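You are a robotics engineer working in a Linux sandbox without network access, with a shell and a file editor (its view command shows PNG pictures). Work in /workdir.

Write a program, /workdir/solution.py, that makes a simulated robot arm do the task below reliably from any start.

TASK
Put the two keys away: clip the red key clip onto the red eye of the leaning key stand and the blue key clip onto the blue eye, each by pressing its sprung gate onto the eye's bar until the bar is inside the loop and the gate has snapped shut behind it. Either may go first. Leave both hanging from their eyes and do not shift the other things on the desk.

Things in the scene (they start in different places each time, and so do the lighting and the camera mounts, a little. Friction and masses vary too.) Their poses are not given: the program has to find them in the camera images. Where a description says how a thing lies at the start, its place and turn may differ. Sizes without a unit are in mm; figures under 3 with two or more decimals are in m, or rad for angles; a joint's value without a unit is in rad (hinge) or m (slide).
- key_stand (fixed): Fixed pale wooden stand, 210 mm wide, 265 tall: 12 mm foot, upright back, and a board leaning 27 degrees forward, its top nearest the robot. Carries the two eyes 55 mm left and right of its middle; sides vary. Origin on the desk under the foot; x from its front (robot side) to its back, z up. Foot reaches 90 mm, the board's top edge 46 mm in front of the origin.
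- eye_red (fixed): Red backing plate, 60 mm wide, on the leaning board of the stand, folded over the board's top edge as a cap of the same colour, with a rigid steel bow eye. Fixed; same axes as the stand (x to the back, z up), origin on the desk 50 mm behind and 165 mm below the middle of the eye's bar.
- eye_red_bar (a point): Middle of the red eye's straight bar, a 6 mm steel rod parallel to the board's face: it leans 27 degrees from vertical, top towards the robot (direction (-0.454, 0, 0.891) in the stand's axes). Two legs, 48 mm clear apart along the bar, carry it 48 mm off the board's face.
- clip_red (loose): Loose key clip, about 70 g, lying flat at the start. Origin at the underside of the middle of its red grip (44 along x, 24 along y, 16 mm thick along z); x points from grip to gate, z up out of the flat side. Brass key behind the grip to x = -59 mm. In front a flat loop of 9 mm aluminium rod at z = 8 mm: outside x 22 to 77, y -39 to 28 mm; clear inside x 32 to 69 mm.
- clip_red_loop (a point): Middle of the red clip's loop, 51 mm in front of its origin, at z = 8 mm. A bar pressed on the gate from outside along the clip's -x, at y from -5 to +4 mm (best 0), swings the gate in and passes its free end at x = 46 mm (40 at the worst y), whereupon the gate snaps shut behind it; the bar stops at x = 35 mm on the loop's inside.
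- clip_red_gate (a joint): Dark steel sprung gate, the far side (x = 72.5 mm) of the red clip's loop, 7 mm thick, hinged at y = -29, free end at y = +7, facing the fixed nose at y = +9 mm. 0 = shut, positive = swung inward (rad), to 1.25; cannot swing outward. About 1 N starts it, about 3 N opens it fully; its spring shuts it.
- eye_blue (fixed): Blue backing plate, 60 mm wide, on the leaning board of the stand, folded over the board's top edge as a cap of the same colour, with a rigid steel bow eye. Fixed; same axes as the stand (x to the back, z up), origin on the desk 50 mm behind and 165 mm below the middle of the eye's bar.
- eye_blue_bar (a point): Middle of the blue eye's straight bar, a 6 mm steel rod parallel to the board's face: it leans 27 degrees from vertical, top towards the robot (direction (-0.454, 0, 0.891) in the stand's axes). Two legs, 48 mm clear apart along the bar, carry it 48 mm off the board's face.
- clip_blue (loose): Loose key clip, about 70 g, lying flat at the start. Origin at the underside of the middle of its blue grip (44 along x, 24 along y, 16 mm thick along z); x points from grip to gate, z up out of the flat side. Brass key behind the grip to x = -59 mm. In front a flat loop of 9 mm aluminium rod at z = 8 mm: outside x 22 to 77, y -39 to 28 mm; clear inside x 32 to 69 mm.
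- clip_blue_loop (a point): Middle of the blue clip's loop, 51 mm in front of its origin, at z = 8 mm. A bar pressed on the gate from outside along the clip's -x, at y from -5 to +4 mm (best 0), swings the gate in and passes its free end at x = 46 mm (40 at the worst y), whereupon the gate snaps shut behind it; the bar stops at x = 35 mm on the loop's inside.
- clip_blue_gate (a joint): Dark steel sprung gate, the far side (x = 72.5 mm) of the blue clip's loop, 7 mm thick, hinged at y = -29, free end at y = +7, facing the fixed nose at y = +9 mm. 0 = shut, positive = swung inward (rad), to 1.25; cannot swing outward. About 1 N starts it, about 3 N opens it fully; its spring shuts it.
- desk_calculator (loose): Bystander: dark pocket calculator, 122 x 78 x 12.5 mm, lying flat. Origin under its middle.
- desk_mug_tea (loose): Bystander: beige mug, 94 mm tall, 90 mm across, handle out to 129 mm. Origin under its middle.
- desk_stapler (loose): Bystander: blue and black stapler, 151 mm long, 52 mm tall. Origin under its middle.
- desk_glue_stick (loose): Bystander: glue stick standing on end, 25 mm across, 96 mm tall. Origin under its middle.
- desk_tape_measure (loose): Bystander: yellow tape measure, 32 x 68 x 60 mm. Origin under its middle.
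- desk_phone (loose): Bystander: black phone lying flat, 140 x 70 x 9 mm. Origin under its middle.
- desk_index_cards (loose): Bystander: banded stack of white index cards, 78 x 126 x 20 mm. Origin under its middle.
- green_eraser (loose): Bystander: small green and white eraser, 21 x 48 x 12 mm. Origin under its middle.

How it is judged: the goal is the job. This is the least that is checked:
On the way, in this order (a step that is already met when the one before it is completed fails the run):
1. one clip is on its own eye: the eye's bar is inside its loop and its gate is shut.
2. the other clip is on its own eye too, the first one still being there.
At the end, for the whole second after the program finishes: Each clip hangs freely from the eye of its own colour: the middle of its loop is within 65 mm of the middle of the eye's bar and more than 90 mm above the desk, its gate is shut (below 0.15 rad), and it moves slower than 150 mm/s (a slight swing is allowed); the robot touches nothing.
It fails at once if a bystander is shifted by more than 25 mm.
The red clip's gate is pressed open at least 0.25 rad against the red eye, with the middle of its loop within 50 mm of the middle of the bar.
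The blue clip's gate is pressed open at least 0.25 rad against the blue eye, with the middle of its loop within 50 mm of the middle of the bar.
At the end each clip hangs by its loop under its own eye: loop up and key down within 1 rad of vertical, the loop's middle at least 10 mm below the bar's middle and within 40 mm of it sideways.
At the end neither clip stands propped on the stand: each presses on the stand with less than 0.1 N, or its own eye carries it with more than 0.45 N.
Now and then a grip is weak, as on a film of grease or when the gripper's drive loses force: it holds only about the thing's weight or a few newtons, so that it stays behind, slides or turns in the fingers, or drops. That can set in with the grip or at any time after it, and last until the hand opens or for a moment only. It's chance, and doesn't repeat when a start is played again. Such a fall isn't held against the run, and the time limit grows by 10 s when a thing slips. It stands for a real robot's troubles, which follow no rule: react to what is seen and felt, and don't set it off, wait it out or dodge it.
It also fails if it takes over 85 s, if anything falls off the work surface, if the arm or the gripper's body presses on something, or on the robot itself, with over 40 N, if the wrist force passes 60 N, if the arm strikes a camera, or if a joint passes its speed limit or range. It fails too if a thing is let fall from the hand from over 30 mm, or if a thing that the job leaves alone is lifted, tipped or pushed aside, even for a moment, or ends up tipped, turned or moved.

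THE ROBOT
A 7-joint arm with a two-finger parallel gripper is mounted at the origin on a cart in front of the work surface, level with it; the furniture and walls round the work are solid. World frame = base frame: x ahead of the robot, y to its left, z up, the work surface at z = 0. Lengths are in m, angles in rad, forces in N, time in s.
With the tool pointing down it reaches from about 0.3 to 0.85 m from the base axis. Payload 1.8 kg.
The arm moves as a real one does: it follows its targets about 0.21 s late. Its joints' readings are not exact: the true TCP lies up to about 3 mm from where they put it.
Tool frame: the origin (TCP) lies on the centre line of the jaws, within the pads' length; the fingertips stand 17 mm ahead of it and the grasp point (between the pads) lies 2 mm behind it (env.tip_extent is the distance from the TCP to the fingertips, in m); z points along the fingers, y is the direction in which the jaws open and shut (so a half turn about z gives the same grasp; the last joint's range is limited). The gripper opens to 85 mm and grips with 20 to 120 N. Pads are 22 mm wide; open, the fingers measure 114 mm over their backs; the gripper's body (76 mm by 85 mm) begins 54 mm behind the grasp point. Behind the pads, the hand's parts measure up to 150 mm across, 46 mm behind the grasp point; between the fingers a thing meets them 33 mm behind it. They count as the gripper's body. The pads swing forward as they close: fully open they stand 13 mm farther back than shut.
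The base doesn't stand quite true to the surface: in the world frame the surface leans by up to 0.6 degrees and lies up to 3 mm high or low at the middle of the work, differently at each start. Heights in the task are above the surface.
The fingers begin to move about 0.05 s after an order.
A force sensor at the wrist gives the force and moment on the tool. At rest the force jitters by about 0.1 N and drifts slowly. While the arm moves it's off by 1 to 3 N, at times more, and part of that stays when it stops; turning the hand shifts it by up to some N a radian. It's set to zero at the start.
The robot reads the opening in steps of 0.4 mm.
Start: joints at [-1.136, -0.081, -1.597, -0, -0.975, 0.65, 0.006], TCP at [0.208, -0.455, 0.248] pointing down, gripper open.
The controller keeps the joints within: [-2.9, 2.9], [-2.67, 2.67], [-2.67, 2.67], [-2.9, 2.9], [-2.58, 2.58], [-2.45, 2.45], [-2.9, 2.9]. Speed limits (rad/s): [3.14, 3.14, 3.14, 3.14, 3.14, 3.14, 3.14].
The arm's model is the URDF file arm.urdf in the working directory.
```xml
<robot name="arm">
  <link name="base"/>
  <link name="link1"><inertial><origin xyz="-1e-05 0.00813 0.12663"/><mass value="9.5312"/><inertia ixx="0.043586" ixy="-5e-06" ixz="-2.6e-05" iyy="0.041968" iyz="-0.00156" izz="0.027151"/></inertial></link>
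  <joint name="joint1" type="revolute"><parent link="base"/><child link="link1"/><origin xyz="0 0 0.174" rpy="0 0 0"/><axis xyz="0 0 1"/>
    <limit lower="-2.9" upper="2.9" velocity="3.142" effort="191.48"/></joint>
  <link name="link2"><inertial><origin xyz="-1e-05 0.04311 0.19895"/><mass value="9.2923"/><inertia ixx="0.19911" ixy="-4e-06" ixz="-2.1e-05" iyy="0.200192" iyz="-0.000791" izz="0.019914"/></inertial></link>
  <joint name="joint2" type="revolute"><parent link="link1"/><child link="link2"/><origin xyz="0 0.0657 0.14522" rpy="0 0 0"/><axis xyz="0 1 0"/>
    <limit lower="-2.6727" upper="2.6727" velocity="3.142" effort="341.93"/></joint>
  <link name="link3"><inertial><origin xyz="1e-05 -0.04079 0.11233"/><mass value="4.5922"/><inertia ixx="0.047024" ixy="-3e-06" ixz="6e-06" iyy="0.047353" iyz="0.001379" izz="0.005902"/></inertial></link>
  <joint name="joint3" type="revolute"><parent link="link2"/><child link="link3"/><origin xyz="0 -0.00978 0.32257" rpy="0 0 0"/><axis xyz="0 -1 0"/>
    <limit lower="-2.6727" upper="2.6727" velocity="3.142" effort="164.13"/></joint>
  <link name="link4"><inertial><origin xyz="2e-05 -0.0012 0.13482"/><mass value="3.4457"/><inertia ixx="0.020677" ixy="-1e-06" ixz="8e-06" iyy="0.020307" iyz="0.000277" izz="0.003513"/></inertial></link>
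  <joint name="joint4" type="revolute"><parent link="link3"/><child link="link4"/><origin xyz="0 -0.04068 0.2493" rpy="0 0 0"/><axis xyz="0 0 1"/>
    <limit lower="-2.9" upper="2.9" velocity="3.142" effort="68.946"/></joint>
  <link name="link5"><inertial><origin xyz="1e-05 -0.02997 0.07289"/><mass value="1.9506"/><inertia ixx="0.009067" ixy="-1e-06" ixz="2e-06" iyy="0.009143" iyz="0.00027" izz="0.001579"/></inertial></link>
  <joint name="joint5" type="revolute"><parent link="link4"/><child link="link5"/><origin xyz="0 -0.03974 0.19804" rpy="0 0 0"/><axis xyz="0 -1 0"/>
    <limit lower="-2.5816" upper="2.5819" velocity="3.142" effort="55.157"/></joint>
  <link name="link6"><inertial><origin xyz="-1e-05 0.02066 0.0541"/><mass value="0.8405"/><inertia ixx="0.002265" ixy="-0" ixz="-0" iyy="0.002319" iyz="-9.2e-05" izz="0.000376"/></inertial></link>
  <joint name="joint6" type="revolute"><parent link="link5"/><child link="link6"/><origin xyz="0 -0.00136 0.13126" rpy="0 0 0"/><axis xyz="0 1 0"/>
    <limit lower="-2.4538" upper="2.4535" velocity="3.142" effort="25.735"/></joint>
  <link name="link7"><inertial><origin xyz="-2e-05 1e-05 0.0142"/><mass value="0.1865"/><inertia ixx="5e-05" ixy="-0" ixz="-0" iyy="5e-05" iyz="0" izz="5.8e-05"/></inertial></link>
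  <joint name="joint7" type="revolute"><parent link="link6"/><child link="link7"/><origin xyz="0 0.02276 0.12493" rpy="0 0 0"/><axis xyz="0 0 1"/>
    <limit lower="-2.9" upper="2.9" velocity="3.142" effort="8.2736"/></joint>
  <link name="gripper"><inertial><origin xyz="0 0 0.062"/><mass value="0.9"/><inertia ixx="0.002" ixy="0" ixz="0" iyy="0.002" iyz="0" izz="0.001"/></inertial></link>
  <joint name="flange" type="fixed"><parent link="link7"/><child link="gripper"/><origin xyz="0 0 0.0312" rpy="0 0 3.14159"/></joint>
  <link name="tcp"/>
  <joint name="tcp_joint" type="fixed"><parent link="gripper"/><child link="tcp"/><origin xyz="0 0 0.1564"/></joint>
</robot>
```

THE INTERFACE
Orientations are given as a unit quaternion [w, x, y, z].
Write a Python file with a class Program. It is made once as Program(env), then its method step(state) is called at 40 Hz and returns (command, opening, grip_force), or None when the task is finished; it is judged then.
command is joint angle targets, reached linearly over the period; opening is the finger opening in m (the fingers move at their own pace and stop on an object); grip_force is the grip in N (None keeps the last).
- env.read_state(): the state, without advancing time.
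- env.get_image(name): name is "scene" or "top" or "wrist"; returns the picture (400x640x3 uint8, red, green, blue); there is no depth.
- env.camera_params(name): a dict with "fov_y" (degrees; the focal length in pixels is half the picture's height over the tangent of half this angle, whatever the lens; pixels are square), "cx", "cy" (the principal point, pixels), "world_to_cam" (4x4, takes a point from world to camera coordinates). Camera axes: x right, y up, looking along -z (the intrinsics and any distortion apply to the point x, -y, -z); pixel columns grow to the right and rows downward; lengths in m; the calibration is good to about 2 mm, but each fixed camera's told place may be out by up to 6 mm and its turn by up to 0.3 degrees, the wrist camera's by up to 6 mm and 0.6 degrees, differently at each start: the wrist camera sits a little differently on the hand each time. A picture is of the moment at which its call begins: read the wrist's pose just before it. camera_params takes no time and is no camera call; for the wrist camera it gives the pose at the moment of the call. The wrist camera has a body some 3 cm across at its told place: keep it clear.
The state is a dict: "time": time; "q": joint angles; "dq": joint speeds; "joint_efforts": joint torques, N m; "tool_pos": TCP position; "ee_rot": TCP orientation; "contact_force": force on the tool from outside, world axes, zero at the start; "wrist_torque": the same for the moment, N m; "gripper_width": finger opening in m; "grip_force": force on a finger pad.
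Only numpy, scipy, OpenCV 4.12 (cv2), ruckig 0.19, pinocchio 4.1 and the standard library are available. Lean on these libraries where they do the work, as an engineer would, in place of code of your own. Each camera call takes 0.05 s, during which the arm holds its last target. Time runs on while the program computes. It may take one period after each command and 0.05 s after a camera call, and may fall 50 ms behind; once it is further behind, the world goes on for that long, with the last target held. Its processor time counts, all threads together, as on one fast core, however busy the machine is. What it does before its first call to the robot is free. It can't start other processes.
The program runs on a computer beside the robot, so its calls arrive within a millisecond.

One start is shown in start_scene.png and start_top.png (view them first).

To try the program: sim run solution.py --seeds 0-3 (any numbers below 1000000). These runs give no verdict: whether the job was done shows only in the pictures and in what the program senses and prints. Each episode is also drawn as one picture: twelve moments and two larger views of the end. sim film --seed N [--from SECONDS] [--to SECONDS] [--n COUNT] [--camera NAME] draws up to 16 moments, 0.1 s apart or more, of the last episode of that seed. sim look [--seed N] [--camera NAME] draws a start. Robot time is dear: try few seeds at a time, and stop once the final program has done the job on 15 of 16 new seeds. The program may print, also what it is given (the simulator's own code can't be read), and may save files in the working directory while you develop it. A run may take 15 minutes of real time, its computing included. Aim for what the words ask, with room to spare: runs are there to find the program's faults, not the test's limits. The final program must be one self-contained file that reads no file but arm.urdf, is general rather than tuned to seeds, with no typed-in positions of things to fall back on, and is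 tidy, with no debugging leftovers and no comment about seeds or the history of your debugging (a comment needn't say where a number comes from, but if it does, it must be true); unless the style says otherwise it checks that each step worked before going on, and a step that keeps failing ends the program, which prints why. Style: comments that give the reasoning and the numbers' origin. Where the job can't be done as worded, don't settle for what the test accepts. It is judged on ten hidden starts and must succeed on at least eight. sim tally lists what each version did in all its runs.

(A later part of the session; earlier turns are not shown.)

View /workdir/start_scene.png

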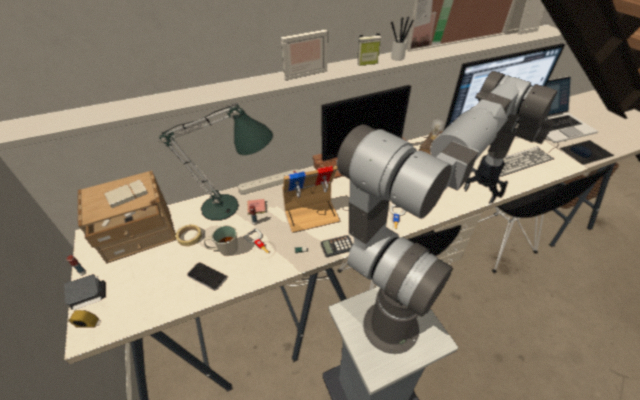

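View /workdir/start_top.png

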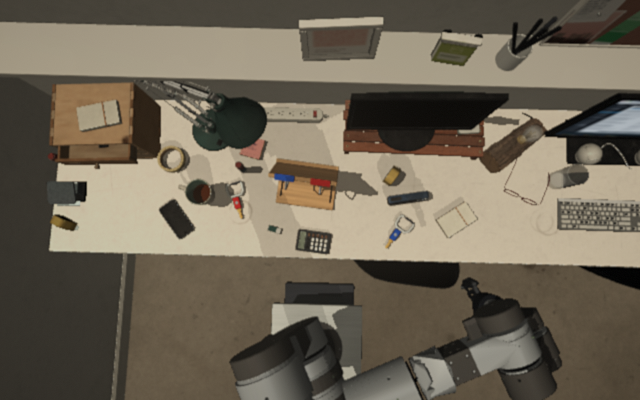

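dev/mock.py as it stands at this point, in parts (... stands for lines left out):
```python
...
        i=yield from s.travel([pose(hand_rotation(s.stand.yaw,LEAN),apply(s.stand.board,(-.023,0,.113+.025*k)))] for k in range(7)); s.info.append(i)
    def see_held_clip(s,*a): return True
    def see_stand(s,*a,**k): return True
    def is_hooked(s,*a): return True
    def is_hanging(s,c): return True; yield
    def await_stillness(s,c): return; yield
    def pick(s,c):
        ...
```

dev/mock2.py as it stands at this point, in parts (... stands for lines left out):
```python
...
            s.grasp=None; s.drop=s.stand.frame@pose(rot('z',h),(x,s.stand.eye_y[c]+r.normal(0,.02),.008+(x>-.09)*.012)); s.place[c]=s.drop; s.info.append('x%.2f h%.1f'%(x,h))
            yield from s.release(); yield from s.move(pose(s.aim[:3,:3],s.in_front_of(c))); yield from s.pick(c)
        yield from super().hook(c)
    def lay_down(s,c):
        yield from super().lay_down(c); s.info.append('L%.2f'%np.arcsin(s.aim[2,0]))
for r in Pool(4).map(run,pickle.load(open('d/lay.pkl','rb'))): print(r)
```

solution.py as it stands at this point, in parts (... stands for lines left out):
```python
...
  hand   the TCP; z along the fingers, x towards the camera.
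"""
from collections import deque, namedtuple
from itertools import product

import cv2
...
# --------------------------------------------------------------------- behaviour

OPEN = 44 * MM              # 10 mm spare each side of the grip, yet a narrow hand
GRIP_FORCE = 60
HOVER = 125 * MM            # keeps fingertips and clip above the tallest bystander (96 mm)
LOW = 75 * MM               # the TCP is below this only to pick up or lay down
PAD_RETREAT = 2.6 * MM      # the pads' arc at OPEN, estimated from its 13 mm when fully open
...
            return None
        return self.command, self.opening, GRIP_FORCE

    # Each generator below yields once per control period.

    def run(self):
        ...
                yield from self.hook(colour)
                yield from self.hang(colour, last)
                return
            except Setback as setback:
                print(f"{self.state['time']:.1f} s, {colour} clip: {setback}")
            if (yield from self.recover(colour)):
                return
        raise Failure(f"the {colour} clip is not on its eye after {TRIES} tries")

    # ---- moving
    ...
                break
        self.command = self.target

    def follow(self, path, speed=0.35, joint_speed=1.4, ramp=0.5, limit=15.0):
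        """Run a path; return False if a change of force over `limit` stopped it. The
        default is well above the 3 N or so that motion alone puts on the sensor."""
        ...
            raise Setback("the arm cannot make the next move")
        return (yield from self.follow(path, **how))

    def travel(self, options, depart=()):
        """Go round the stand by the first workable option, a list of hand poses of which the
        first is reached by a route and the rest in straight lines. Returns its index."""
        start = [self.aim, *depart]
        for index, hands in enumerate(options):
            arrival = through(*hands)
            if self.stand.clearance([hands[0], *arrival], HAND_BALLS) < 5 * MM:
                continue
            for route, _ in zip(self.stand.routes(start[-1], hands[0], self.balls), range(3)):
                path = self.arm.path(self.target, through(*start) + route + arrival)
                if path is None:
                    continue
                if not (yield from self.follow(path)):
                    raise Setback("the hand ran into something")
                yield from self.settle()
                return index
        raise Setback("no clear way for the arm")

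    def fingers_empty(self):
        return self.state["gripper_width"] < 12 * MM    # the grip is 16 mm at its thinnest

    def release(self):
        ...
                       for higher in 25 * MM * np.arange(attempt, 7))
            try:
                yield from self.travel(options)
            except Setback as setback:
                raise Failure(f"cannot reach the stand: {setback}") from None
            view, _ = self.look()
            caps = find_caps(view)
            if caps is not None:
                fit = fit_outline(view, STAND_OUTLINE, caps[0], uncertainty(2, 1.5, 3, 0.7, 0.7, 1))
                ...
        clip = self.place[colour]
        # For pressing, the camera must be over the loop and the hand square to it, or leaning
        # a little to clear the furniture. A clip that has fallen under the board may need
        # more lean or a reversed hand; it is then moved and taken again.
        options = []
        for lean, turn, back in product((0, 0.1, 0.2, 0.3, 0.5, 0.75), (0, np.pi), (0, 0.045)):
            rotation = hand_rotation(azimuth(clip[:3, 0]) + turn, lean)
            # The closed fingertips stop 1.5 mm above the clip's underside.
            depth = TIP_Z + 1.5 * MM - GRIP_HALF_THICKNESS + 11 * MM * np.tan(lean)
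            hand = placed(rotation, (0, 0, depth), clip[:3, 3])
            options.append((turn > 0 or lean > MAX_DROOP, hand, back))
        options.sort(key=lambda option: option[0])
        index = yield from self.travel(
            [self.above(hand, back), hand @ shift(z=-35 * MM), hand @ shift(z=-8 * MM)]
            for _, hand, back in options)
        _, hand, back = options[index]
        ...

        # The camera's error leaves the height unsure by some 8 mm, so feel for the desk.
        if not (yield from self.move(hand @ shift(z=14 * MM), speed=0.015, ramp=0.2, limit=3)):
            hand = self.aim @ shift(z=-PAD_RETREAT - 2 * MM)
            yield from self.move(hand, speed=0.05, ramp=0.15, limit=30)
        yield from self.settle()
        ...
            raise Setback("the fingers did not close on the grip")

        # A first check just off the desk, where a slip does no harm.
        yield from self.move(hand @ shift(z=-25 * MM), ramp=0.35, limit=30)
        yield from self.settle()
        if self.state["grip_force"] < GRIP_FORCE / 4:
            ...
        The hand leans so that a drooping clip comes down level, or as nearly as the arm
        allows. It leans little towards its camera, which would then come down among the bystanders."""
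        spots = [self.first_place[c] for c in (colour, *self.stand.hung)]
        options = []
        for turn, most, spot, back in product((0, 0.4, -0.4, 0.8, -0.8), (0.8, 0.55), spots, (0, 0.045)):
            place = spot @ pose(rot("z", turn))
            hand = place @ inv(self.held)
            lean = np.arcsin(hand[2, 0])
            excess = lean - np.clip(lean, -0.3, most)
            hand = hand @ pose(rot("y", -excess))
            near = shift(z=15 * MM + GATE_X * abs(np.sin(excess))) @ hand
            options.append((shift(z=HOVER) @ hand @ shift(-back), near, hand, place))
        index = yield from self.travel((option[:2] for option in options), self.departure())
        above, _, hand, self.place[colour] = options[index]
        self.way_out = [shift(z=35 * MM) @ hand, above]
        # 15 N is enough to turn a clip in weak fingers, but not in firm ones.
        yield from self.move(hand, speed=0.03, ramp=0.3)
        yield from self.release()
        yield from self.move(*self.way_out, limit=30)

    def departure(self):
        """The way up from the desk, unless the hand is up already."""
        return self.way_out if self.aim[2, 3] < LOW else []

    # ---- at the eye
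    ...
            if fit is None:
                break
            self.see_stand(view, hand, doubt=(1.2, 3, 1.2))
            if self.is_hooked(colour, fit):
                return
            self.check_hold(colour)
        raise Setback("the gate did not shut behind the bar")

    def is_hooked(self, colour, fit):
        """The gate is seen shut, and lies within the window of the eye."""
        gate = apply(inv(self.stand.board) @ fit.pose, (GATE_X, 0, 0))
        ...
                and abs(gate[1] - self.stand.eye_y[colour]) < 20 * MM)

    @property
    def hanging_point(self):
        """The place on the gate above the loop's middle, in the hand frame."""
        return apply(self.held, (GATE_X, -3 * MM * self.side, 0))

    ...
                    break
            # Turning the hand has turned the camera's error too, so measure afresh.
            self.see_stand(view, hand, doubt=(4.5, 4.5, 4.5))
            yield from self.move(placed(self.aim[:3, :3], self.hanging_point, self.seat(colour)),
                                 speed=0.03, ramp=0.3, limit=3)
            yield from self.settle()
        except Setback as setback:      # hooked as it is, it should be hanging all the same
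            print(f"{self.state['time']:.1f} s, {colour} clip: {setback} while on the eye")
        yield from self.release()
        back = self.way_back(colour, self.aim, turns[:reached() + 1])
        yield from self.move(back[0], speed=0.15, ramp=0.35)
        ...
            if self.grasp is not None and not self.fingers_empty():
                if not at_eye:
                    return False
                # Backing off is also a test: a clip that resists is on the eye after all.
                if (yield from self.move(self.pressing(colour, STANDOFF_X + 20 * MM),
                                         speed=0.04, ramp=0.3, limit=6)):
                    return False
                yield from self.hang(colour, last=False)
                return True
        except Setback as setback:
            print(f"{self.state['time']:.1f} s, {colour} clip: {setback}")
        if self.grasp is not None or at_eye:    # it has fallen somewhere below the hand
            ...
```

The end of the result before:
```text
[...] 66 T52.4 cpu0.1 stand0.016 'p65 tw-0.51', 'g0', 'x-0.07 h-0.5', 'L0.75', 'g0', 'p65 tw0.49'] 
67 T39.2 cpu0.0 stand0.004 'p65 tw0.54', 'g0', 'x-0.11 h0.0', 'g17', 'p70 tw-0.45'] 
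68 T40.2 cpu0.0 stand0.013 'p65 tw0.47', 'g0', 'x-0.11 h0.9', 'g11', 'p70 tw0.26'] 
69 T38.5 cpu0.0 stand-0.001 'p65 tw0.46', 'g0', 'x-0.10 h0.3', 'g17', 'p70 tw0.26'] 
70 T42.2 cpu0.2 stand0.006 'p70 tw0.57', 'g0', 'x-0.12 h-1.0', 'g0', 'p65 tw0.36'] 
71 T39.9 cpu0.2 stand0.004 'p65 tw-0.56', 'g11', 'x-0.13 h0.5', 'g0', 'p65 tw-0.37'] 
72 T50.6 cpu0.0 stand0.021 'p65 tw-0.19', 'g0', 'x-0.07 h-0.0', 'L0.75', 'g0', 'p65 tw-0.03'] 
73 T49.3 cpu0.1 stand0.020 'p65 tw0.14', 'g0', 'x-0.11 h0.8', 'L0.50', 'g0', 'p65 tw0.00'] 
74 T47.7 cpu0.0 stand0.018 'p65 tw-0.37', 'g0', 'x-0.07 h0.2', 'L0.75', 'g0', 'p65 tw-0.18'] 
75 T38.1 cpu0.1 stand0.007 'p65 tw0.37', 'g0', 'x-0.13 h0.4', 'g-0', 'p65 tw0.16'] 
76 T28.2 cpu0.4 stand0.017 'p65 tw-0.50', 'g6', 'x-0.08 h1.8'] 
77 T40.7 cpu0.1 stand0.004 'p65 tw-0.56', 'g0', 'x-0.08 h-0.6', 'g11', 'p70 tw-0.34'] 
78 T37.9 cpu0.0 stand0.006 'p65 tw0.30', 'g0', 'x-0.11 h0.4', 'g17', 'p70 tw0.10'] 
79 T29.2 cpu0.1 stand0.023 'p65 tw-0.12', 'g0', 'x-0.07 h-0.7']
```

```bash
cd /workdir; python3 - <<'E'
exec(open('dev/ed.py').read())
span("            arrival = through(*hands)","        raise Setback(\"no clear way",'''            arrival = through(*hands)
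            if self.stand.clearance([hands[0], *arrival], HAND_BALLS) < 8 * MM:
                continue
            for route in islice(self.stand.routes(start[-1], hands[0], self.balls), 3):
                way = through(*start) + route + arrival
                path = self.arm.path(self.target, way)
                if path is None:
                    continue
                # At full speed the arm cuts corners by up to about 10 mm.
                pace = 1 if self.stand.clearance(way[len(way) // 10:], HAND_BALLS) > 18 * MM else 0.4
                if not (yield from self.follow(path, speed=pace * SPEED, joint_speed=pace * JOINT_SPEED)):
                    raise Setback("the hand ran into something")
                yield from self.settle()
                return index
''')
rep("way[len(way) // 10:]","way")
rep("from itertools import product","from itertools import islice, product")
rep("speed=0.35, joint_speed=1.4,","speed=SPEED, joint_speed=JOINT_SPEED,")
rep("GRIP_FORCE = 60","GRIP_FORCE = 60\nSPEED, JOINT_SPEED = 0.35, 1.4  # m/s and rad/s; the latter is under half the joints' limit")
span("        options = []\n        for lean, turn","        index = yield",'''        options = []
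        for roll, lean, turn, back in product((0, 0.25, -0.25), (0, 0.1, 0.2, 0.3, 0.5, 0.75),
                                              (0, np.pi), (0, 0.045)):
            rotation = hand_rotation(azimuth(clip[:3, 0]) + turn, lean) @ rot("x", roll)
            # The closed fingertips' lowest corner stops 1.5 mm above the clip's underside.
            corner = 11 * MM * np.tan(lean) + 18 * MM * np.tan(abs(roll))
            hand = placed(rotation, (0, 0, TIP_Z + corner + 1.5 * MM - GRIP_HALF_THICKNESS), clip[:3, 3])
            options.append(((roll != 0, turn > 0 or lean > MAX_DROOP), hand, back))
        options.sort(key=lambda option: option[0])
''')
rep("more lean or a reversed hand; it is then moved and taken again.","more lean, or a reversed or rolled hand; it is then moved and taken again.")
save()
E
sed -i "s/def is_hanging(s,c): return True; yield/def is_hanging(s,c): return str(s.info[-1])[0]=='p'; yield/" dev/mock.py
sed -i "s/^    def lay_down(s,c):/    def move(s,*a,**k):\n        try: return (yield from super().move(*a,**k))\n        except Setback: s.info.append('M'+sys._getframe(1).f_code.co_name+str(sys._getframe(1).f_lineno)); raise\n&/" dev/mock2.py
export OMP_NUM_THREADS=1; python3 dev/mock2.py drop 2 > d/o2; grep -c FAIL d/o2;  grep clip: d/o2 | sed 's/.*clip: //' | sort | uniq -c; grep '^[0-9]* T' d/o2 | grep "FAIL\|'M\|stand-\|stand0.00[0-4]\|T[6-9]"| cut -d' ' -f1-3,9,13- | cut -c1-170; python3 dev/mock.py | grep ' T' | awk '{print $2}' | sort | sed -n '1p;35p;$p'
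```

```text
2
     27 it does not sit right in the fingers for pressing
      5 no clear way for the arm
      5 the arm cannot make the next move
13 T32.0 cpu6.5 stand0.009 'p65 tw-0.58', 'g0', 'x-0.07 h-3.1'] FAIL
15 T53.9 cpu0.0 stand0.002 'p65 tw-0.34', 'g0', 'x-0.09 h0.8', 'L0.50', 'g0', 'p65 tw-0.14'] 
16 T42.7 cpu0.0 stand0.003 'p65 tw-0.53', 'g0', 'x-0.10 h0.6', 'g11', 'p70 tw0.45'] 
51 T48.3 cpu0.4 stand0.022 'p65 tw-0.24', 'g0', 'x-0.07 h-0.6', 'Mpick861', 'Mpick861', 'Mpick861', 'Mpick861', 'Mpick861'] FAIL
56 T42.0 cpu0.1 stand0.002 'p65 tw0.59', 'g0', 'x-0.08 h0.3', 'g17', 'p70 tw0.40'] 
57 T42.8 cpu0.0 stand0.004 'p65 tw-0.56', 'g0', 'x-0.09 h0.5', 'g17', 'p70 tw0.42'] 
79 T41.9 cpu0.2 stand0.001 'p65 tw-0.12', 'g0', 'x-0.07 h-0.7', 'g11', 'p70 tw0.00'] 
T29.3
T31.9
T34.1
```

```bash
cd /workdir; python3 - <<'E'
exec(open('dev/ed.py').read())
rep("def travel(self, options, depart=()):","def travel(self, options, depart=(), spare=0.0):")
rep('''first is reached by a route and the rest in straight lines. Returns its index."""''','''first is reached by a route and the rest in straight lines. The hand must be able to
        go on by `spare` along its fingers. Returns the option's index."""''')
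rep('''            if self.stand.clearance([hands[0], *arrival], HAND_BALLS) < 8 * MM:
''','''            onward = between(hands[-1], hands[-1] @ shift(z=spare))
            if self.stand.clearance([hands[0], *arrival, *onward], HAND_BALLS) < 7 * MM:
''')
rep('''                if path is None:
                    continue
                # At full''','''                if path is None or self.arm.path(path.joints[-1], onward) is None:
                    continue
                # At full''')
span("        index = yield from self.travel(\n            [self.above","            hand = self.aim @ shift(z=-PAD",'''        # The camera's error leaves the height unsure by some 8 mm, so stop short by that
        # much and feel for the desk, which the open fingers meet 4 mm beyond the grasp.
        short, feel = 8 * MM, 22 * MM
        index = yield from self.travel(
            ([self.above(hand, back), hand @ shift(z=-LIFT), hand @ shift(z=-short)]
             for _, hand, back in options), spare=feel)
        _, hand, back = options[index]
        self.way_out = [self.above(hand, back)]
        if not (yield from self.move(self.aim @ shift(z=feel), speed=0.015, ramp=0.2, limit=3)):
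''')
rep("hand @ shift(z=-25 * MM), ramp","hand @ shift(z=-LIFT), ramp")
rep("LOW = 75","LIFT = 30 * MM              # enough to take the fingers clear of a lying clip\nLOW = 75")
rep("near = shift(z=15 * MM + GATE_X * abs(np.sin(excess))) @ hand","near = shift(z=60 * MM) @ hand      # room for the clip to droop some more")
rep("[shift(z=35 * MM) @ hand, above]","[above]")
span("        # 15 N is enough","    def departure(",'''        yield from self.move(hand, speed=0.04, ramp=0.3, limit=10)
        if self.aim[2, 3] - hand[2, 3] > 25 * MM:
            self.see_held_clip(colour, *self.look())
            raise Setback("it touched down too soon to be let go")
        yield from self.release()
        yield from self.move(shift(z=LIFT) @ self.aim, above, limit=30)

''')
rep("return self.way_out if self.aim[2, 3] < LOW else []","return self.way_out if self.aim[2, 3] < LOW else []")
span("    def is_hooked(","    @property\n    def hanging_point",'''    def gate_in_eye(self, colour):
        """The shut gate's place, by the latest measurements, is within the eye's window."""
        x, y, z = apply(inv(self.stand.board) @ self.aim @ self.held, (GATE_X, 0, 0))
        return x > 0 and abs(z) < LEG_Z and abs(y - self.stand.eye_y[colour]) < 25 * MM

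''')
rep("if self.is_hooked(colour, fit):","if gate_is_shut(fit) and self.gate_in_eye(colour):")
rep('''            yield from self.move(placed(self.aim[:3, :3], self.hanging_point''','''            if not self.gate_in_eye(colour):
                raise Setback("its gate is not in the eye")
            yield from self.move(placed(self.aim[:3, :3], self.hanging_point''')
rep('''        except Setback as setback:      # hooked as it is, it should be hanging all the same
            print(f"{self.state['time']:.1f} s, {colour} clip: {setback} while on the eye")
''','''        except Setback as setback:
            if not self.fingers_empty():
                raise
            self.report(colour, f"{setback}, but it is hooked and should be hanging")
''')
rep('''print(f"{self.state['time']:.1f} s, {colour} clip: {setback}")''','self.report(colour, setback)',2)
rep("    # Each generator below",'''    def report(self, colour, trouble):
        print(f"{self.state['time']:.1f} s, {colour} clip: {trouble}")

    # Each generator below''')
span("                # Backing off is also","                yield from self.hang(colour, last=False)",'''                # Backing off is also a test: a clip that resists with its gate in the window
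                # is on the eye after all. One that has missed the window passes under it.
                inside = self.gate_in_eye(colour)
                step = self.stand.frame[:3, :3] @ (-55 * MM, 0, -10 * MM if inside else -20 * MM)
                free = yield from self.move(shift(*step) @ self.aim, speed=0.04, ramp=0.3, limit=6)
                if free or not inside:
                    return False
''')
save()
E
sed -i "s/    def is_hooked(s,\*a): return True//; s/^ARM=Arm()/ARM=Arm(); solution.gate_is_shut=lambda f:True/" dev/mock.py
export OMP_NUM_THREADS=1;for a in "drop 2" "droop 1 0.8" "droop 2 -0.5"; do python3 dev/mock2.py $a > d/o2; echo $a; grep clip: d/o2 | sed 's/.*clip: //' | sort | uniq -c; grep '^[0-9]* T' d/o2 | grep "FAIL\|'M\|stand-\|stand0.00[0-4]\|T[6-9]"| cut -d' ' -f1-3,9,13- | cut -c1-170; done; python3 dev/mock.py | grep -v Both| awk '{print $2,$NF=="FAIL"}' | sort | sed -n '1p;35p;$p'; sed -n '/^# -* behaviour/,$p' solution.py
```

```text
drop 2
     30 it does not sit right in the fingers for pressing
      6 no clear way for the arm
13 T32.1 cpu6.5 stand0.009 'p65 tw-0.58', 'g0', 'x-0.07 h-3.1'] FAIL
26 T57.5 cpu0.5 stand0.004 'p65 tw-0.54', 'g0', 'x-0.11 h-3.0', 'L0.30', 'g0', 'p65 tw0.43'] 
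droop 1 0.8
     70 inj
     37 the arm cannot make the next move
13 T16.6 cpu0.0 stand0.047 'Mlay_down910', 'Mlay_down910', 'Mlay_down910', 'Mlay_down910'] FAIL
15 T17.1 cpu0.0 stand0.034 'Mlay_down910', 'Mlay_down910', 'Mlay_down910', 'Mlay_down910'] FAIL
17 T17.9 cpu0.0 stand0.065 'Mlay_down910', 'Mlay_down910', 'Mlay_down910', 'Mlay_down910'] FAIL
23 T17.1 cpu0.0 stand0.051 'Mlay_down910', 'Mlay_down910', 'Mlay_down910', 'Mlay_down910'] FAIL
25 T16.5 cpu0.0 stand0.050 'Mlay_down910', 'Mlay_down910', 'Mlay_down910', 'Mlay_down910'] FAIL
27 T15.3 cpu0.0 stand0.065 'Mlay_down915', 'Mrecover1111'] FAIL
46 T17.6 cpu0.0 stand0.059 'Mlay_down910', 'Mlay_down910', 'Mlay_down910', 'Mlay_down910'] FAIL
49 T16.6 cpu0.0 stand0.045 'Mlay_down910', 'Mlay_down910', 'Mlay_down910', 'Mlay_down910'] FAIL
65 T16.3 cpu0.0 stand0.039 'Mlay_down910', 'Mlay_down910', 'Mlay_down910', 'Mlay_down910'] FAIL
74 T18.2 cpu0.0 stand0.026 'Mlay_down910', 'Mlay_down910', 'Mlay_down910', 'Mlay_down910'] FAIL
droop 2 -0.5
     70 inj
      4 no clear way for the arm
      4 the arm cannot make the next move
20 T33.4 cpu4.2 stand0.008 'p65 tw-0.59', 'g0', 'Mlay_down910', 'Mlay_down910', 'Mlay_down910', 'Mlay_down910'] FAIL
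26 T47.3 cpu0.2 stand0.003 'p65 tw-0.54', 'g0', 'L-0.30', 'g0', 'p65 tw0.43'] 
41 T48.5 cpu0.1 stand-0.000 'p65 tw-0.39', 'g0', 'L-0.30', 'g0', 'p65 tw-0.20'] 
47 T26.3 cpu4.1 stand0.025 'p70 tw-0.25', 'g6'] FAIL
T29.3 0
T31.9 0
T34.1 0
# --------------------------------------------------------------------- behaviour

OPEN = 44 * MM              # 10 mm spare each side of the grip, yet a narrow hand
GRIP_FORCE = 60
SPEED, JOINT_SPEED = 0.35, 1.4  # m/s and rad/s; the latter is under half the joints' limit
HOVER = 125 * MM            # keeps fingertips and clip above the tallest bystander (96 mm)
LIFT = 30 * MM              # enough to take the fingers clear of a lying clip
LOW = 75 * MM               # the TCP is below this only to pick up or lay down
PAD_RETREAT = 2.6 * MM      # the pads' arc at OPEN, estimated from its 13 mm when fully open
LEAD = 0.1                  # s; logged moves show a lag of 0.12 s on top of a delay of 0.08 s
STANDOFF_X = GATE_X + 17 * MM   # the bar's place in the clip frame, 10 mm short of touching
PRESSED_X = 39 * MM         # past the gate's end (46 mm), short of the loop's inside (35 mm)
MAX_DROOP = 0.4             # a clip turned this far in the fingers still passes between the legs
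TRIES = 5


class Program:
    def __init__(self, env):
        self.env = env
        self.arm = Arm()
        self.state = env.read_state()
        self.target = self.command = np.array(self.state["q"])
        self.opening = OPEN
        self.forces = deque([self.state["contact_force"]], maxlen=5)
        self.home = self.arm.hand(self.target)
        self.white = self.stand = None
        self.first_place, self.place = {}, {}   # where each clip lay at first, and last
        self.grasp = None       # the clip in the hand frame, as it was taken; None if not held
        self.held = None        # the same, as last seen
        self.side = 1           # -1 if it has turned over
        self.way_out = []       # hand poses leading up from the last visit to the desk
        self.job = self.run()

    def step(self, state):
        self.state = state
        self.forces.append(state["contact_force"])
        try:
            next(self.job)
        except StopIteration:
            return None
        except Failure as failure:
            print(f"Giving up at {state['time']:.1f} s: {failure}")
            return None
        return self.command, self.opening, GRIP_FORCE

    def report(self, colour, trouble):
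        print(f"{self.state['time']:.1f} s, {colour} clip: {trouble}")

    # Each generator below yields once per control period.

    def run(self):
        yield from self.survey()
        # The wrist swings out to one side while a clip is hung. The eye on the other
        # side goes first, so that the second swing is away from the hanging clip.
        swing = wrap(self.stand.yaw - azimuth(self.stand.board[:3, 3]))
        order = sorted(COLOURS, key=lambda colour: -swing * self.stand.eye_y[colour])
        for colour in order:
            yield from self.put_away(colour, last=colour == order[-1])
        yield from self.await_stillness(order[-1])
        print(f"Both clips hang on their eyes at {self.state['time']:.1f} s.")

    def put_away(self, colour, last):
        for _ in range(TRIES):
            try:
                if self.grasp is not None:
                    yield from self.lay_down(colour)
                yield from self.pick(colour)
                yield from self.hook(colour)
                yield from self.hang(colour, last)
                return
            except Setback as setback:
                self.report(colour, setback)
            if (yield from self.recover(colour)):
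                return
        raise Failure(f"the {colour} clip is not on its eye after {TRIES} tries")

    # ---- moving

    @property
    def aim(self):
        """The hand pose last ordered."""
        return self.arm.hand(self.target)

    @property
    def balls(self):
        if self.grasp is None:
            return HAND_BALLS
        return np.vstack([HAND_BALLS, carried(self.held, CLIP_BALLS)])

    def wait(self, seconds):
        for _ in range(round(seconds / PERIOD)):
            yield

    def settle(self):
        """Wait for the hand to arrive. Joint friction can hold it some mm short, so the
        error that remains is ordered a second time."""
        for _ in range(round(0.8 / PERIOD)):
            self.command = 2 * self.target - self.state["q"]
            yield
            miss = norm(self.state["tool_pos"] - self.aim[:3, 3])
            if miss < 0.8 * MM and np.abs(self.state["dq"]).max() < 0.015:
                break
        self.command = self.target

    def follow(self, path, speed=SPEED, joint_speed=JOINT_SPEED, ramp=0.5, limit=15.0):
        """Run a path; return False if a change of force over `limit` stopped it. The
        default is well above the 3 N or so that motion alone puts on the sensor."""
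        durations = np.maximum(np.abs(np.diff(path.joints, axis=0)).max(1) / joint_speed,
                               norm(np.diff(path.positions, axis=0), axis=1) / speed)
        knots = np.r_[0, np.cumsum(durations + 1e-6)]
        times = np.arange(-ramp / 2, knots[-1] + ramp / 2 + PERIOD, PERIOD)
        targets = np.transpose([np.interp(times, knots, joint) for joint in path.joints.T])
        window = np.hanning(2 * round(ramp / 2 / PERIOD) + 1)
        targets = convolve1d(targets, window / window.sum(), axis=0, mode="nearest")
        rates = np.gradient(targets, PERIOD, axis=0)
        unloaded = np.mean(self.forces, axis=0)
        tail = [(path.joints[-1], 0)] * 4       # the arm is still arriving
        for self.target, rate in [*zip(targets, rates), *tail]:
            self.command = self.target + LEAD * rate
            yield
            blocked = norm(self.state["contact_force"] - unloaded) > limit
            dropped = self.grasp is not None and self.fingers_empty()
            if blocked or dropped:
                if blocked:
                    self.target = np.array(self.state["q"])
                self.command = self.target
                if dropped:
                    raise Setback("it dropped from the fingers")
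                return False
        return True

    def move(self, *hands, **how):
        """Straight lines through the hand poses."""
        path = self.arm.path(self.target, through(self.aim, *hands))
        if path is None:
            raise Setback("the arm cannot make the next move")
        return (yield from self.follow(path, **how))

    def travel(self, options, depart=(), spare=0.0):
        """Go round the stand by the first workable option, a list of hand poses of which the
        first is reached by a route and the rest in straight lines. The hand must be able to
        go on by `spare` along its fingers. Returns the option's index."""
        start = [self.aim, *depart]
        for index, hands in enumerate(options):
            arrival = through(*hands)
            onward = between(hands[-1], hands[-1] @ shift(z=spare))
            if self.stand.clearance([hands[0], *arrival, *onward], HAND_BALLS) < 7 * MM:
                continue
            for route in islice(self.stand.routes(start[-1], hands[0], self.balls), 3):
                way = through(*start) + route + arrival
                path = self.arm.path(self.target, way)
                if path is None or self.arm.path(path.joints[-1], onward) is None:
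                    continue
                # At full speed the arm cuts corners by up to about 10 mm.
                pace = 1 if self.stand.clearance(way, HAND_BALLS) > 18 * MM else 0.4
                if not (yield from self.follow(path, speed=pace * SPEED, joint_speed=pace * JOINT_SPEED)):
                    raise Setback("the hand ran into something")
                yield from self.settle()
                return index
        raise Setback("no clear way for the arm")

    def fingers_empty(self):
        return self.state["gripper_width"] < 12 * MM    # the grip is 16 mm at its thinnest

    def release(self):
        self.opening, self.grasp, self.held = OPEN, None, None
        for _ in range(round(1 / PERIOD)):
            yield
            if self.state["gripper_width"] > OPEN - 5 * MM:
                return
        raise Failure("the fingers do not open")

    # ---- looking

    def look(self, camera="wrist"):
        """A picture, and the hand pose at its moment."""
        hand = self.arm.hand(np.array(self.env.read_state()["q"]))
        params = self.env.camera_params(camera)
        return View(self.env.get_image(camera), params, self.white), hand

    def survey(self):
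        """Find everything from above, then measure the stand with the wrist camera, the hand
        turned just as it will be for pressing."""
        top, _ = self.look("top")
        self.white = top.white
        caps = find_caps(top)
        if caps is None:
            raise Failure("the top camera does not show the stand's coloured caps")
        self.stand = Stand(*caps)
        for colour in COLOURS:
            self.place[colour] = find_grip(top, colour, self.stand.board)
            if self.place[colour] is None:
                raise Failure(f"the top camera does not show the {colour} clip")
        for attempt in range(3):
            # The camera looks down the board's face from 160 mm above the caps, or from
            # higher up if the furniture requires it or the last picture would not do.
            options = ([pose(hand_rotation(self.stand.yaw, LEAN),
                             apply(self.stand.board, (-23 * MM, 0, 113 * MM + higher)))]
                       for higher in 25 * MM * np.arange(attempt, 7))
            try:
                yield from self.travel(options)
            except Setback as setback:
                raise Failure(f"cannot reach the stand: {setback}") from None
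            view, _ = self.look()
            caps = find_caps(view)
            if caps is not None:
                fit = fit_outline(view, STAND_OUTLINE, caps[0], uncertainty(2, 1.5, 3, 0.7, 0.7, 1))
                if fit.quality > GOOD_FIT:
                    self.stand.board = fit.pose
                    return
        raise Failure("the wrist camera cannot make out the stand")

    def see_held_clip(self, colour, view, hand):
        """Update the clip's pose in the hand. The flat pads leave it free only to slide
        between them and to turn about their normal, until its key or loop meets the palm."""
        occluders = [STAND_OUTLINE.balls(self.stand.board)]
        fit = fit_outline(view, CLIP_OUTLINES[self.side], hand @ self.held,
                          uncertainty(2, 3, 2, 1, 2, 2), occluders)
        if fit.quality < SURE_FIT:
            planes = [hand @ self.grasp @ pose(rot("y", np.radians(droop)))
                      for droop in (0, 15, 30, 45, -15, -30)]
            other = find_clip(view, colour, planes, uncertainty(3, 1.5, 5, 1.5, 8, 2), 40 * MM,
                              sides=(self.side,), occluders=occluders)
            if other and other.quality > fit.quality:
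                fit = other
        if fit.quality < GOOD_FIT:
            return None
        self.held = inv(hand) @ fit.pose
        return fit

    def see_stand(self, view, hand, doubt):
        """Correct the stand's position from what shows round the held clip. `doubt` is
        how many mm it may be out along the board's axes."""
        clip = hand @ self.held
        occluders = [CLIP_OUTLINES[self.side].balls(clip), np.r_[clip[:3, 3], 25 * MM]]
        fit = fit_outline(view, STAND_OUTLINE, self.stand.board,
                          uncertainty(*doubt, 0.3, 0.3, 0.3), occluders)
        if fit.quality > GOOD_STAND_FIT:
            self.stand.board = fit.pose

    @property
    def droop(self):
        """How far the loop points below square to the fingers."""
        return np.arctan2(self.held[2, 0], self.held[0, 0])

    def check_hold(self, colour):
        """Pressing needs the bar nearly square to the loop, the pads still well on the grip,
        and the camera clear of the board's top edge."""
        slid = inv(self.held)[0, 3]
        sunk = self.held[2, 3] - self.grasp[2, 3]
        if (abs(self.droop) > MAX_DROOP or abs(slid) > 18 * MM or sunk > 7 * MM
                or self.stand.clearance([self.pressing(colour, PRESSED_X)], HAND_BALLS) < 5 * MM):
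            raise Setback("it does not sit right in the fingers for pressing")

    # ---- picking up and laying down

    def locate(self, colour):
        """Measure a lying clip from close by, starting from where it is thought to be."""
        for _ in range(4):
            guess = self.place[colour]
            heading = azimuth(guess[:3, 0])
            turns = [(heading, 0), (heading, 0.12), (heading, 0.25),
                     (self.stand.yaw, 0.25), (self.stand.yaw, LEAN),
                     (self.stand.yaw + 0.5, 0.65), (self.stand.yaw - 0.5, 0.65)]
            yield from self.travel(
                [placed(hand_rotation(h, pitch), (-back, 0, (HOVER + 0.01) / np.cos(pitch)),
                        guess[:3, 3])]
                for (h, pitch), back in product(turns, (0, -0.04)))
            view, _ = self.look()
            # It may be on the desk or, after a fall, partly on something about 12 mm thick.
            flat = [pose(rot("z", heading), (*guess[:2, 3], z)) for z in (GRIP_HALF_THICKNESS, 20 * MM)]
            tilt = 1 if colour not in self.first_place else 4
            fit = find_clip(view, colour, flat, uncertainty(2, 2, 5, tilt, tilt, 3), 0.3, (1, -1))
< truncated lines 303-331 >
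...it, or leaning
        # a little to clear the furniture. A clip that has fallen under the board may need
        # more lean, or a reversed or rolled hand; it is then moved and taken again.
        options = []
        for roll, lean, turn, back in product((0, 0.25, -0.25), (0, 0.1, 0.2, 0.3, 0.5, 0.75),
                                              (0, np.pi), (0, 0.045)):
            rotation = hand_rotation(azimuth(clip[:3, 0]) + turn, lean) @ rot("x", roll)
            # The closed fingertips' lowest corner stops 1.5 mm above the clip's underside.
            corner = 11 * MM * np.tan(lean) + 18 * MM * np.tan(abs(roll))
            hand = placed(rotation, (0, 0, TIP_Z + corner + 1.5 * MM - GRIP_HALF_THICKNESS), clip[:3, 3])
            options.append(((roll != 0, turn > 0 or lean > MAX_DROOP), hand, back))
        options.sort(key=lambda option: option[0])
        # The camera's error leaves the height unsure by some 8 mm, so stop short by that
        # much and feel for the desk, which the open fingers meet 4 mm beyond the grasp.
        short, feel = 8 * MM, 22 * MM
        index = yield from self.travel(
            ([self.above(hand, back), hand @ shift(z=-LIFT), hand @ shift(z=-short)]
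             for _, hand, back in options), spare=feel)
        _, hand, back = options[index]
        self.way_out = [self.above(hand, back)]
        if not (yield from self.move(self.aim @ shift(z=feel), speed=0.015, ramp=0.2, limit=3)):
            hand = self.aim @ shift(z=-PAD_RETREAT - 2 * MM)
            yield from self.move(hand, speed=0.05, ramp=0.15, limit=30)
        yield from self.settle()
        hand = self.aim
        self.opening = 0.0
        yield from self.wait(0.5)
        # Closing squares the clip to the pads, leaving only its turn about their normal.
        seen = inv(hand) @ clip
        length, across = seen[:3, 0] * (1, 0, 1), np.array([0, np.sign(seen[1, 1]), 0])
        length /= norm(length)
        self.grasp = self.held = pose(np.c_[length, across, np.cross(length, across)], seen[:3, 3])
        if abs(self.state["gripper_width"] - 24 * MM) > 4 * MM:
            yield from self.release()
            raise Setback("the fingers did not close on the grip")

        # A first check just off the desk, where a slip does no harm.
        yield from self.move(hand @ shift(z=-LIFT), ramp=0.35, limit=30)
        yield from self.settle()
        if self.state["grip_force"] < GRIP_FORCE / 4:
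            raise Setback("the fingers hardly press on it")
        if not self.see_held_clip(colour, *self.look()):
            raise Setback("it did not come up properly with the hand")
        self.check_hold(colour)

    def lay_down(self, colour):
        """Put the held clip back on ground known to be free: where a clip lay at first.
        The hand leans so that a drooping clip comes down level, or as nearly as the arm
        allows. It leans little towards its camera, which would then come down among the bystanders."""
        spots = [self.first_place[c] for c in (colour, *self.stand.hung)]
        options = []
        for turn, most, spot, back in product((0, 0.4, -0.4, 0.8, -0.8), (0.8, 0.55), spots, (0, 0.045)):
            place = spot @ pose(rot("z", turn))
            hand = place @ inv(self.held)
            lean = np.arcsin(hand[2, 0])
            excess = lean - np.clip(lean, -0.3, most)
            hand = hand @ pose(rot("y", -excess))
            near = shift(z=60 * MM) @ hand      # room for the clip to droop some more
            options.append((shift(z=HOVER) @ hand @ shift(-back), near, hand, place))
        index = yield from self.travel((option[:2] for option in options), self.departure())
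        above, _, hand, self.place[colour] = options[index]
        self.way_out = [above]
        yield from self.move(hand, speed=0.04, ramp=0.3, limit=10)
        if self.aim[2, 3] - hand[2, 3] > 25 * MM:
            self.see_held_clip(colour, *self.look())
            raise Setback("it touched down too soon to be let go")
        yield from self.release()
        yield from self.move(shift(z=LIFT) @ self.aim, above, limit=30)

    def departure(self):
        """The way up from the desk, unless the hand is up already."""
        return self.way_out if self.aim[2, 3] < LOW else []

    # ---- at the eye

    def pressing(self, colour, bar_x, bar_y=-0.5 * MM):
        """The hand pose that has the bar at this place in the held clip's loop. A drooping
        clip meets the bar higher up, so that its gate still ends between the legs."""
        return placed(hand_rotation(self.stand.yaw, LEAN), apply(self.held, (bar_x, self.side * bar_y, 0)),
                      self.stand.eye(colour, z=20 * MM * np.sin(self.droop)))

    def hook(self, colour):
        yield from self.travel([[self.pressing(colour, STANDOFF_X + 20 * MM),
                                 self.pressing(colour, STANDOFF_X)]], self.departure())
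        if not self.see_held_clip(colour, *self.look()):
            raise Setback("it has shifted in the fingers on the way")
        self.check_hold(colour)

        # If the gate stays open, go deeper and nearer its free end, where it lets go sooner.
        for deeper, bar_y in MM * np.array([(0, -0.5), (2, 1), (3, 2)]):
            goal = self.pressing(colour, PRESSED_X - deeper, bar_y)
            outside = apply(inv(self.aim @ self.held), self.stand.eye(colour))[0] > 65 * MM
            line_up = [self.pressing(colour, STANDOFF_X - 5 * MM)] if outside else []
            # The gate needs 3 N; much more means the bar has met the nose or the loop.
            yield from self.move(*line_up, goal, speed=0.035, ramp=0.3, limit=9)
            yield from self.settle()
            view, hand = self.look()
            fit = self.see_held_clip(colour, view, hand)
            if fit is None:
                break
            self.see_stand(view, hand, doubt=(1.2, 3, 1.2))
            if gate_is_shut(fit) and self.gate_in_eye(colour):
                return
            self.check_hold(colour)
        raise Setback("the gate did not shut behind the bar")

    def gate_in_eye(self, colour):
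        """The shut gate's place, by the latest measurements, is within the eye's window."""
        x, y, z = apply(inv(self.stand.board) @ self.aim @ self.held, (GATE_X, 0, 0))
        return x > 0 and abs(z) < LEG_Z and abs(y - self.stand.eye_y[colour]) < 25 * MM

    @property
    def hanging_point(self):
        """The place on the gate above the loop's middle, in the hand frame."""
        return apply(self.held, (GATE_X, -3 * MM * self.side, 0))

    def about_gate(self, colour, turns):
        """Hand poses with these rotations that keep the gate in the middle of the eye."""
        hands = [placed(turn, self.hanging_point, self.stand.eye(colour, 22 * MM, -2 * MM))
                 for turn in turns]
        return between(self.aim, hands[0]) + hands[1:]

    def plan_swing(self, colour):
        """The hand's rotations that turn the clip about its gate, as near to hanging as the
        arm can: let go at the pressing angle its weight would fall some 35 mm, at 65 degrees
        only 6. Pointing the hand straight out from the base would fold the wrist into the
        shoulder, so the hand also twists aside."""
        skew = wrap(self.stand.yaw - azimuth(self.stand.eye(colour)))
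        least = np.clip(0.6 - abs(skew), 0, 0.6)
        twists = np.copysign(1, skew) * np.array([least, (least + 0.65) / 2, 0.65, -0.65])
        # A drooping clip needs more pitch, but a hand past 70 degrees would sweep low over the desk.
        pitches = np.radians((65, 60, 55, 50, 45)) + np.clip(self.droop, 0, np.radians(5))
        for pitch, twist in product(pitches, twists):
            turns = [hand_rotation(self.stand.yaw + twist * np.sin(np.pi / 2 * min(1, 1.5 * f)),
                                   LEAN + f * (pitch - LEAN)) for f in np.linspace(0, 1, 36)]
            swing = self.about_gate(colour, turns)
            lowered = placed(turns[-1], self.hanging_point, self.seat(colour))
            hands = swing + through(swing[-1], lowered, *self.way_back(colour, lowered, turns))
            if self.stand.clearance(hands, HAND_BALLS) > 3 * MM and self.arm.path(self.target, hands):
                return turns
        raise Failure("the arm cannot turn the clip down to hang it")

    def way_back(self, colour, hand, turns):
        """The empty hand draws off the clip, then undoes the turns it has made."""
        clear, front = (hand @ shift(z=-30 * MM))[:3, 3], self.in_front_of(colour)
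        return [pose(turn, position)
                for turn, position in zip(turns[::-1], np.linspace(clear, front, len(turns)))]

    def in_front_of(self, colour):
        return apply(self.stand.frame, (-0.155, self.stand.eye_y[colour], HOVER + 0.01))

    def seat(self, colour):
        """Where the gate is let go: 3 mm off both rods of the eye's bottom corner, on which
        it rests 7.5 mm from their axes."""
        return self.stand.eye(colour, 10.5 * MM, 10.5 * MM - LEG_Z)

    def hang(self, colour, last):
        turns = self.plan_swing(colour)
        as_pressed = self.stand.board

        def reached():
            return int(np.argmin([norm(turn - self.aim[:3, :3]) for turn in turns]))

        try:
            # A clip that turns in the fingers brings its gate against the eye. The force
            # stops the swing, which goes on about the gate's new place.
            for _ in range(4):
                path = self.arm.path(self.target, self.about_gate(colour, turns[reached():]))
                done = path is None or (
                    yield from self.follow(path, speed=0.1, joint_speed=1.0, limit=5))
                yield from self.settle()
                view, hand = self.look()
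                self.see_held_clip(colour, view, hand)
                if done:
                    break
            # Turning the hand has turned the camera's error too, so measure afresh.
            self.see_stand(view, hand, doubt=(4.5, 4.5, 4.5))
            if not self.gate_in_eye(colour):
                raise Setback("its gate is not in the eye")
            yield from self.move(placed(self.aim[:3, :3], self.hanging_point, self.seat(colour)),
                                 speed=0.03, ramp=0.3, limit=3)
            yield from self.settle()
        except Setback as setback:
            if not self.fingers_empty():
                raise
            self.report(colour, f"{setback}, but it is hooked and should be hanging")
        yield from self.release()
        back = self.way_back(colour, self.aim, turns[:reached() + 1])
        yield from self.move(back[0], speed=0.15, ramp=0.35)
        yield from self.settle()
        hanging = yield from self.is_hanging(colour)
        if hanging:
            self.stand.hung.add(colour)
            if last:
                return
        self.stand.board = as_pressed
        if len(back) > 1:
            yield from self.move(*back[1:])
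        if not hanging:
            raise Setback("it is not seen hanging")

    def hanging_pose(self, colour, twist=0.0, swing=0.0):
        return placed(rot("z", self.stand.yaw + twist) @ rot("y", swing - np.pi / 2),
                      (GATE_X, 0, 0), self.seat(colour))

    def is_hanging(self, colour):
        """The clip is seen with its loop up and its far side in the eye's bottom corner.
        It is still swinging, so several pictures may be needed."""
        planes = [self.hanging_pose(colour, twist, swing)
                  for twist, swing in ((0, 0), (0, -0.35), (0, 0.35), (0.5, 0), (-0.5, 0))]
        for _ in range(6):
            view, _ = self.look()
            for plane in planes:
                fit = find_clip(view, colour, [plane], uncertainty(3, 2, 6, 10, 8, 3), within=40 * MM,
                                sides=(self.side,), occluders=[STAND_OUTLINE.balls(self.stand.board)])
                if fit and fit.pose[2, 0] > 0.6:
                    x, y, z = apply(inv(fit.pose), self.seat(colour)) / MM
                    if 55 < x < 85 and abs(y) < 40 and abs(z) < 15:
                        return True
            yield from self.wait(0.2)
        return False

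    def await_stillness(self, colour):
        """Wait until the last clip's grip has moved slower than 30 mm/s, as the camera
        sees it, for more than half a swing (its period is about 0.55 s)."""
        plane = self.hanging_pose(colour)
        track = deque(maxlen=5)
        for _ in range(60):
            blobs = self.look()[0].blobs(colour, plane, 46 * MM, 24 * MM)
            if blobs:
                track.append(min((blob.centre for blob in blobs), key=norm))
            if len(track) == 5 and norm(np.diff(track, axis=0), axis=1).max() < 3 * MM:
                return
            yield from self.wait(0.05)
        print(f"The {colour} clip was not seen to come to rest.")

    # ---- after a setback

    def recover(self, colour):
        """Bring the hand into the clear. Returns True if the clip turns out to be hanging."""
        at_eye = self.aim[2, 3] > LOW and norm(self.aim[:3, 3] - self.stand.eye(colour)) < 0.12
        try:
            if self.grasp is not None and not self.fingers_empty():
                if not at_eye:
                    return False
                # Backing off is also a test: a clip that resists with its gate in the window
                # is on the eye after all. One that has missed the window passes under it.
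                inside = self.gate_in_eye(colour)
                step = self.stand.frame[:3, :3] @ (-55 * MM, 0, -10 * MM if inside else -20 * MM)
                free = yield from self.move(shift(*step) @ self.aim, speed=0.04, ramp=0.3, limit=6)
                if free or not inside:
                    return False
                yield from self.hang(colour, last=False)
                return True
        except Setback as setback:
            self.report(colour, setback)
        if self.grasp is not None or at_eye:    # it has fallen somewhere below the hand
            self.place[colour] = pose(rot("z", azimuth(self.aim[:3, 0])),
                                      (*self.aim[:2, 3], GRIP_HALF_THICKNESS))
        yield from self.release()
        try:
            if not at_eye:
                if self.departure():
                    yield from self.move(*self.departure(), limit=30)
                return False
            front = self.in_front_of(colour)
            yield from self.travel(
                ([pose(hand_rotation(self.stand.yaw + twist, pitch), front)]
                 for pitch, twist in product((0.75, 0.6, LEAN), (0, 0.35, -0.35))),
                depart=[pose(self.aim[:3, :3], front)])
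        except Setback as setback:
            raise Failure(f"cannot get clear: {setback}") from None
        if (yield from self.is_hanging(colour)):
            self.stand.hung.add(colour)
        return colour in self.stand.hung
```

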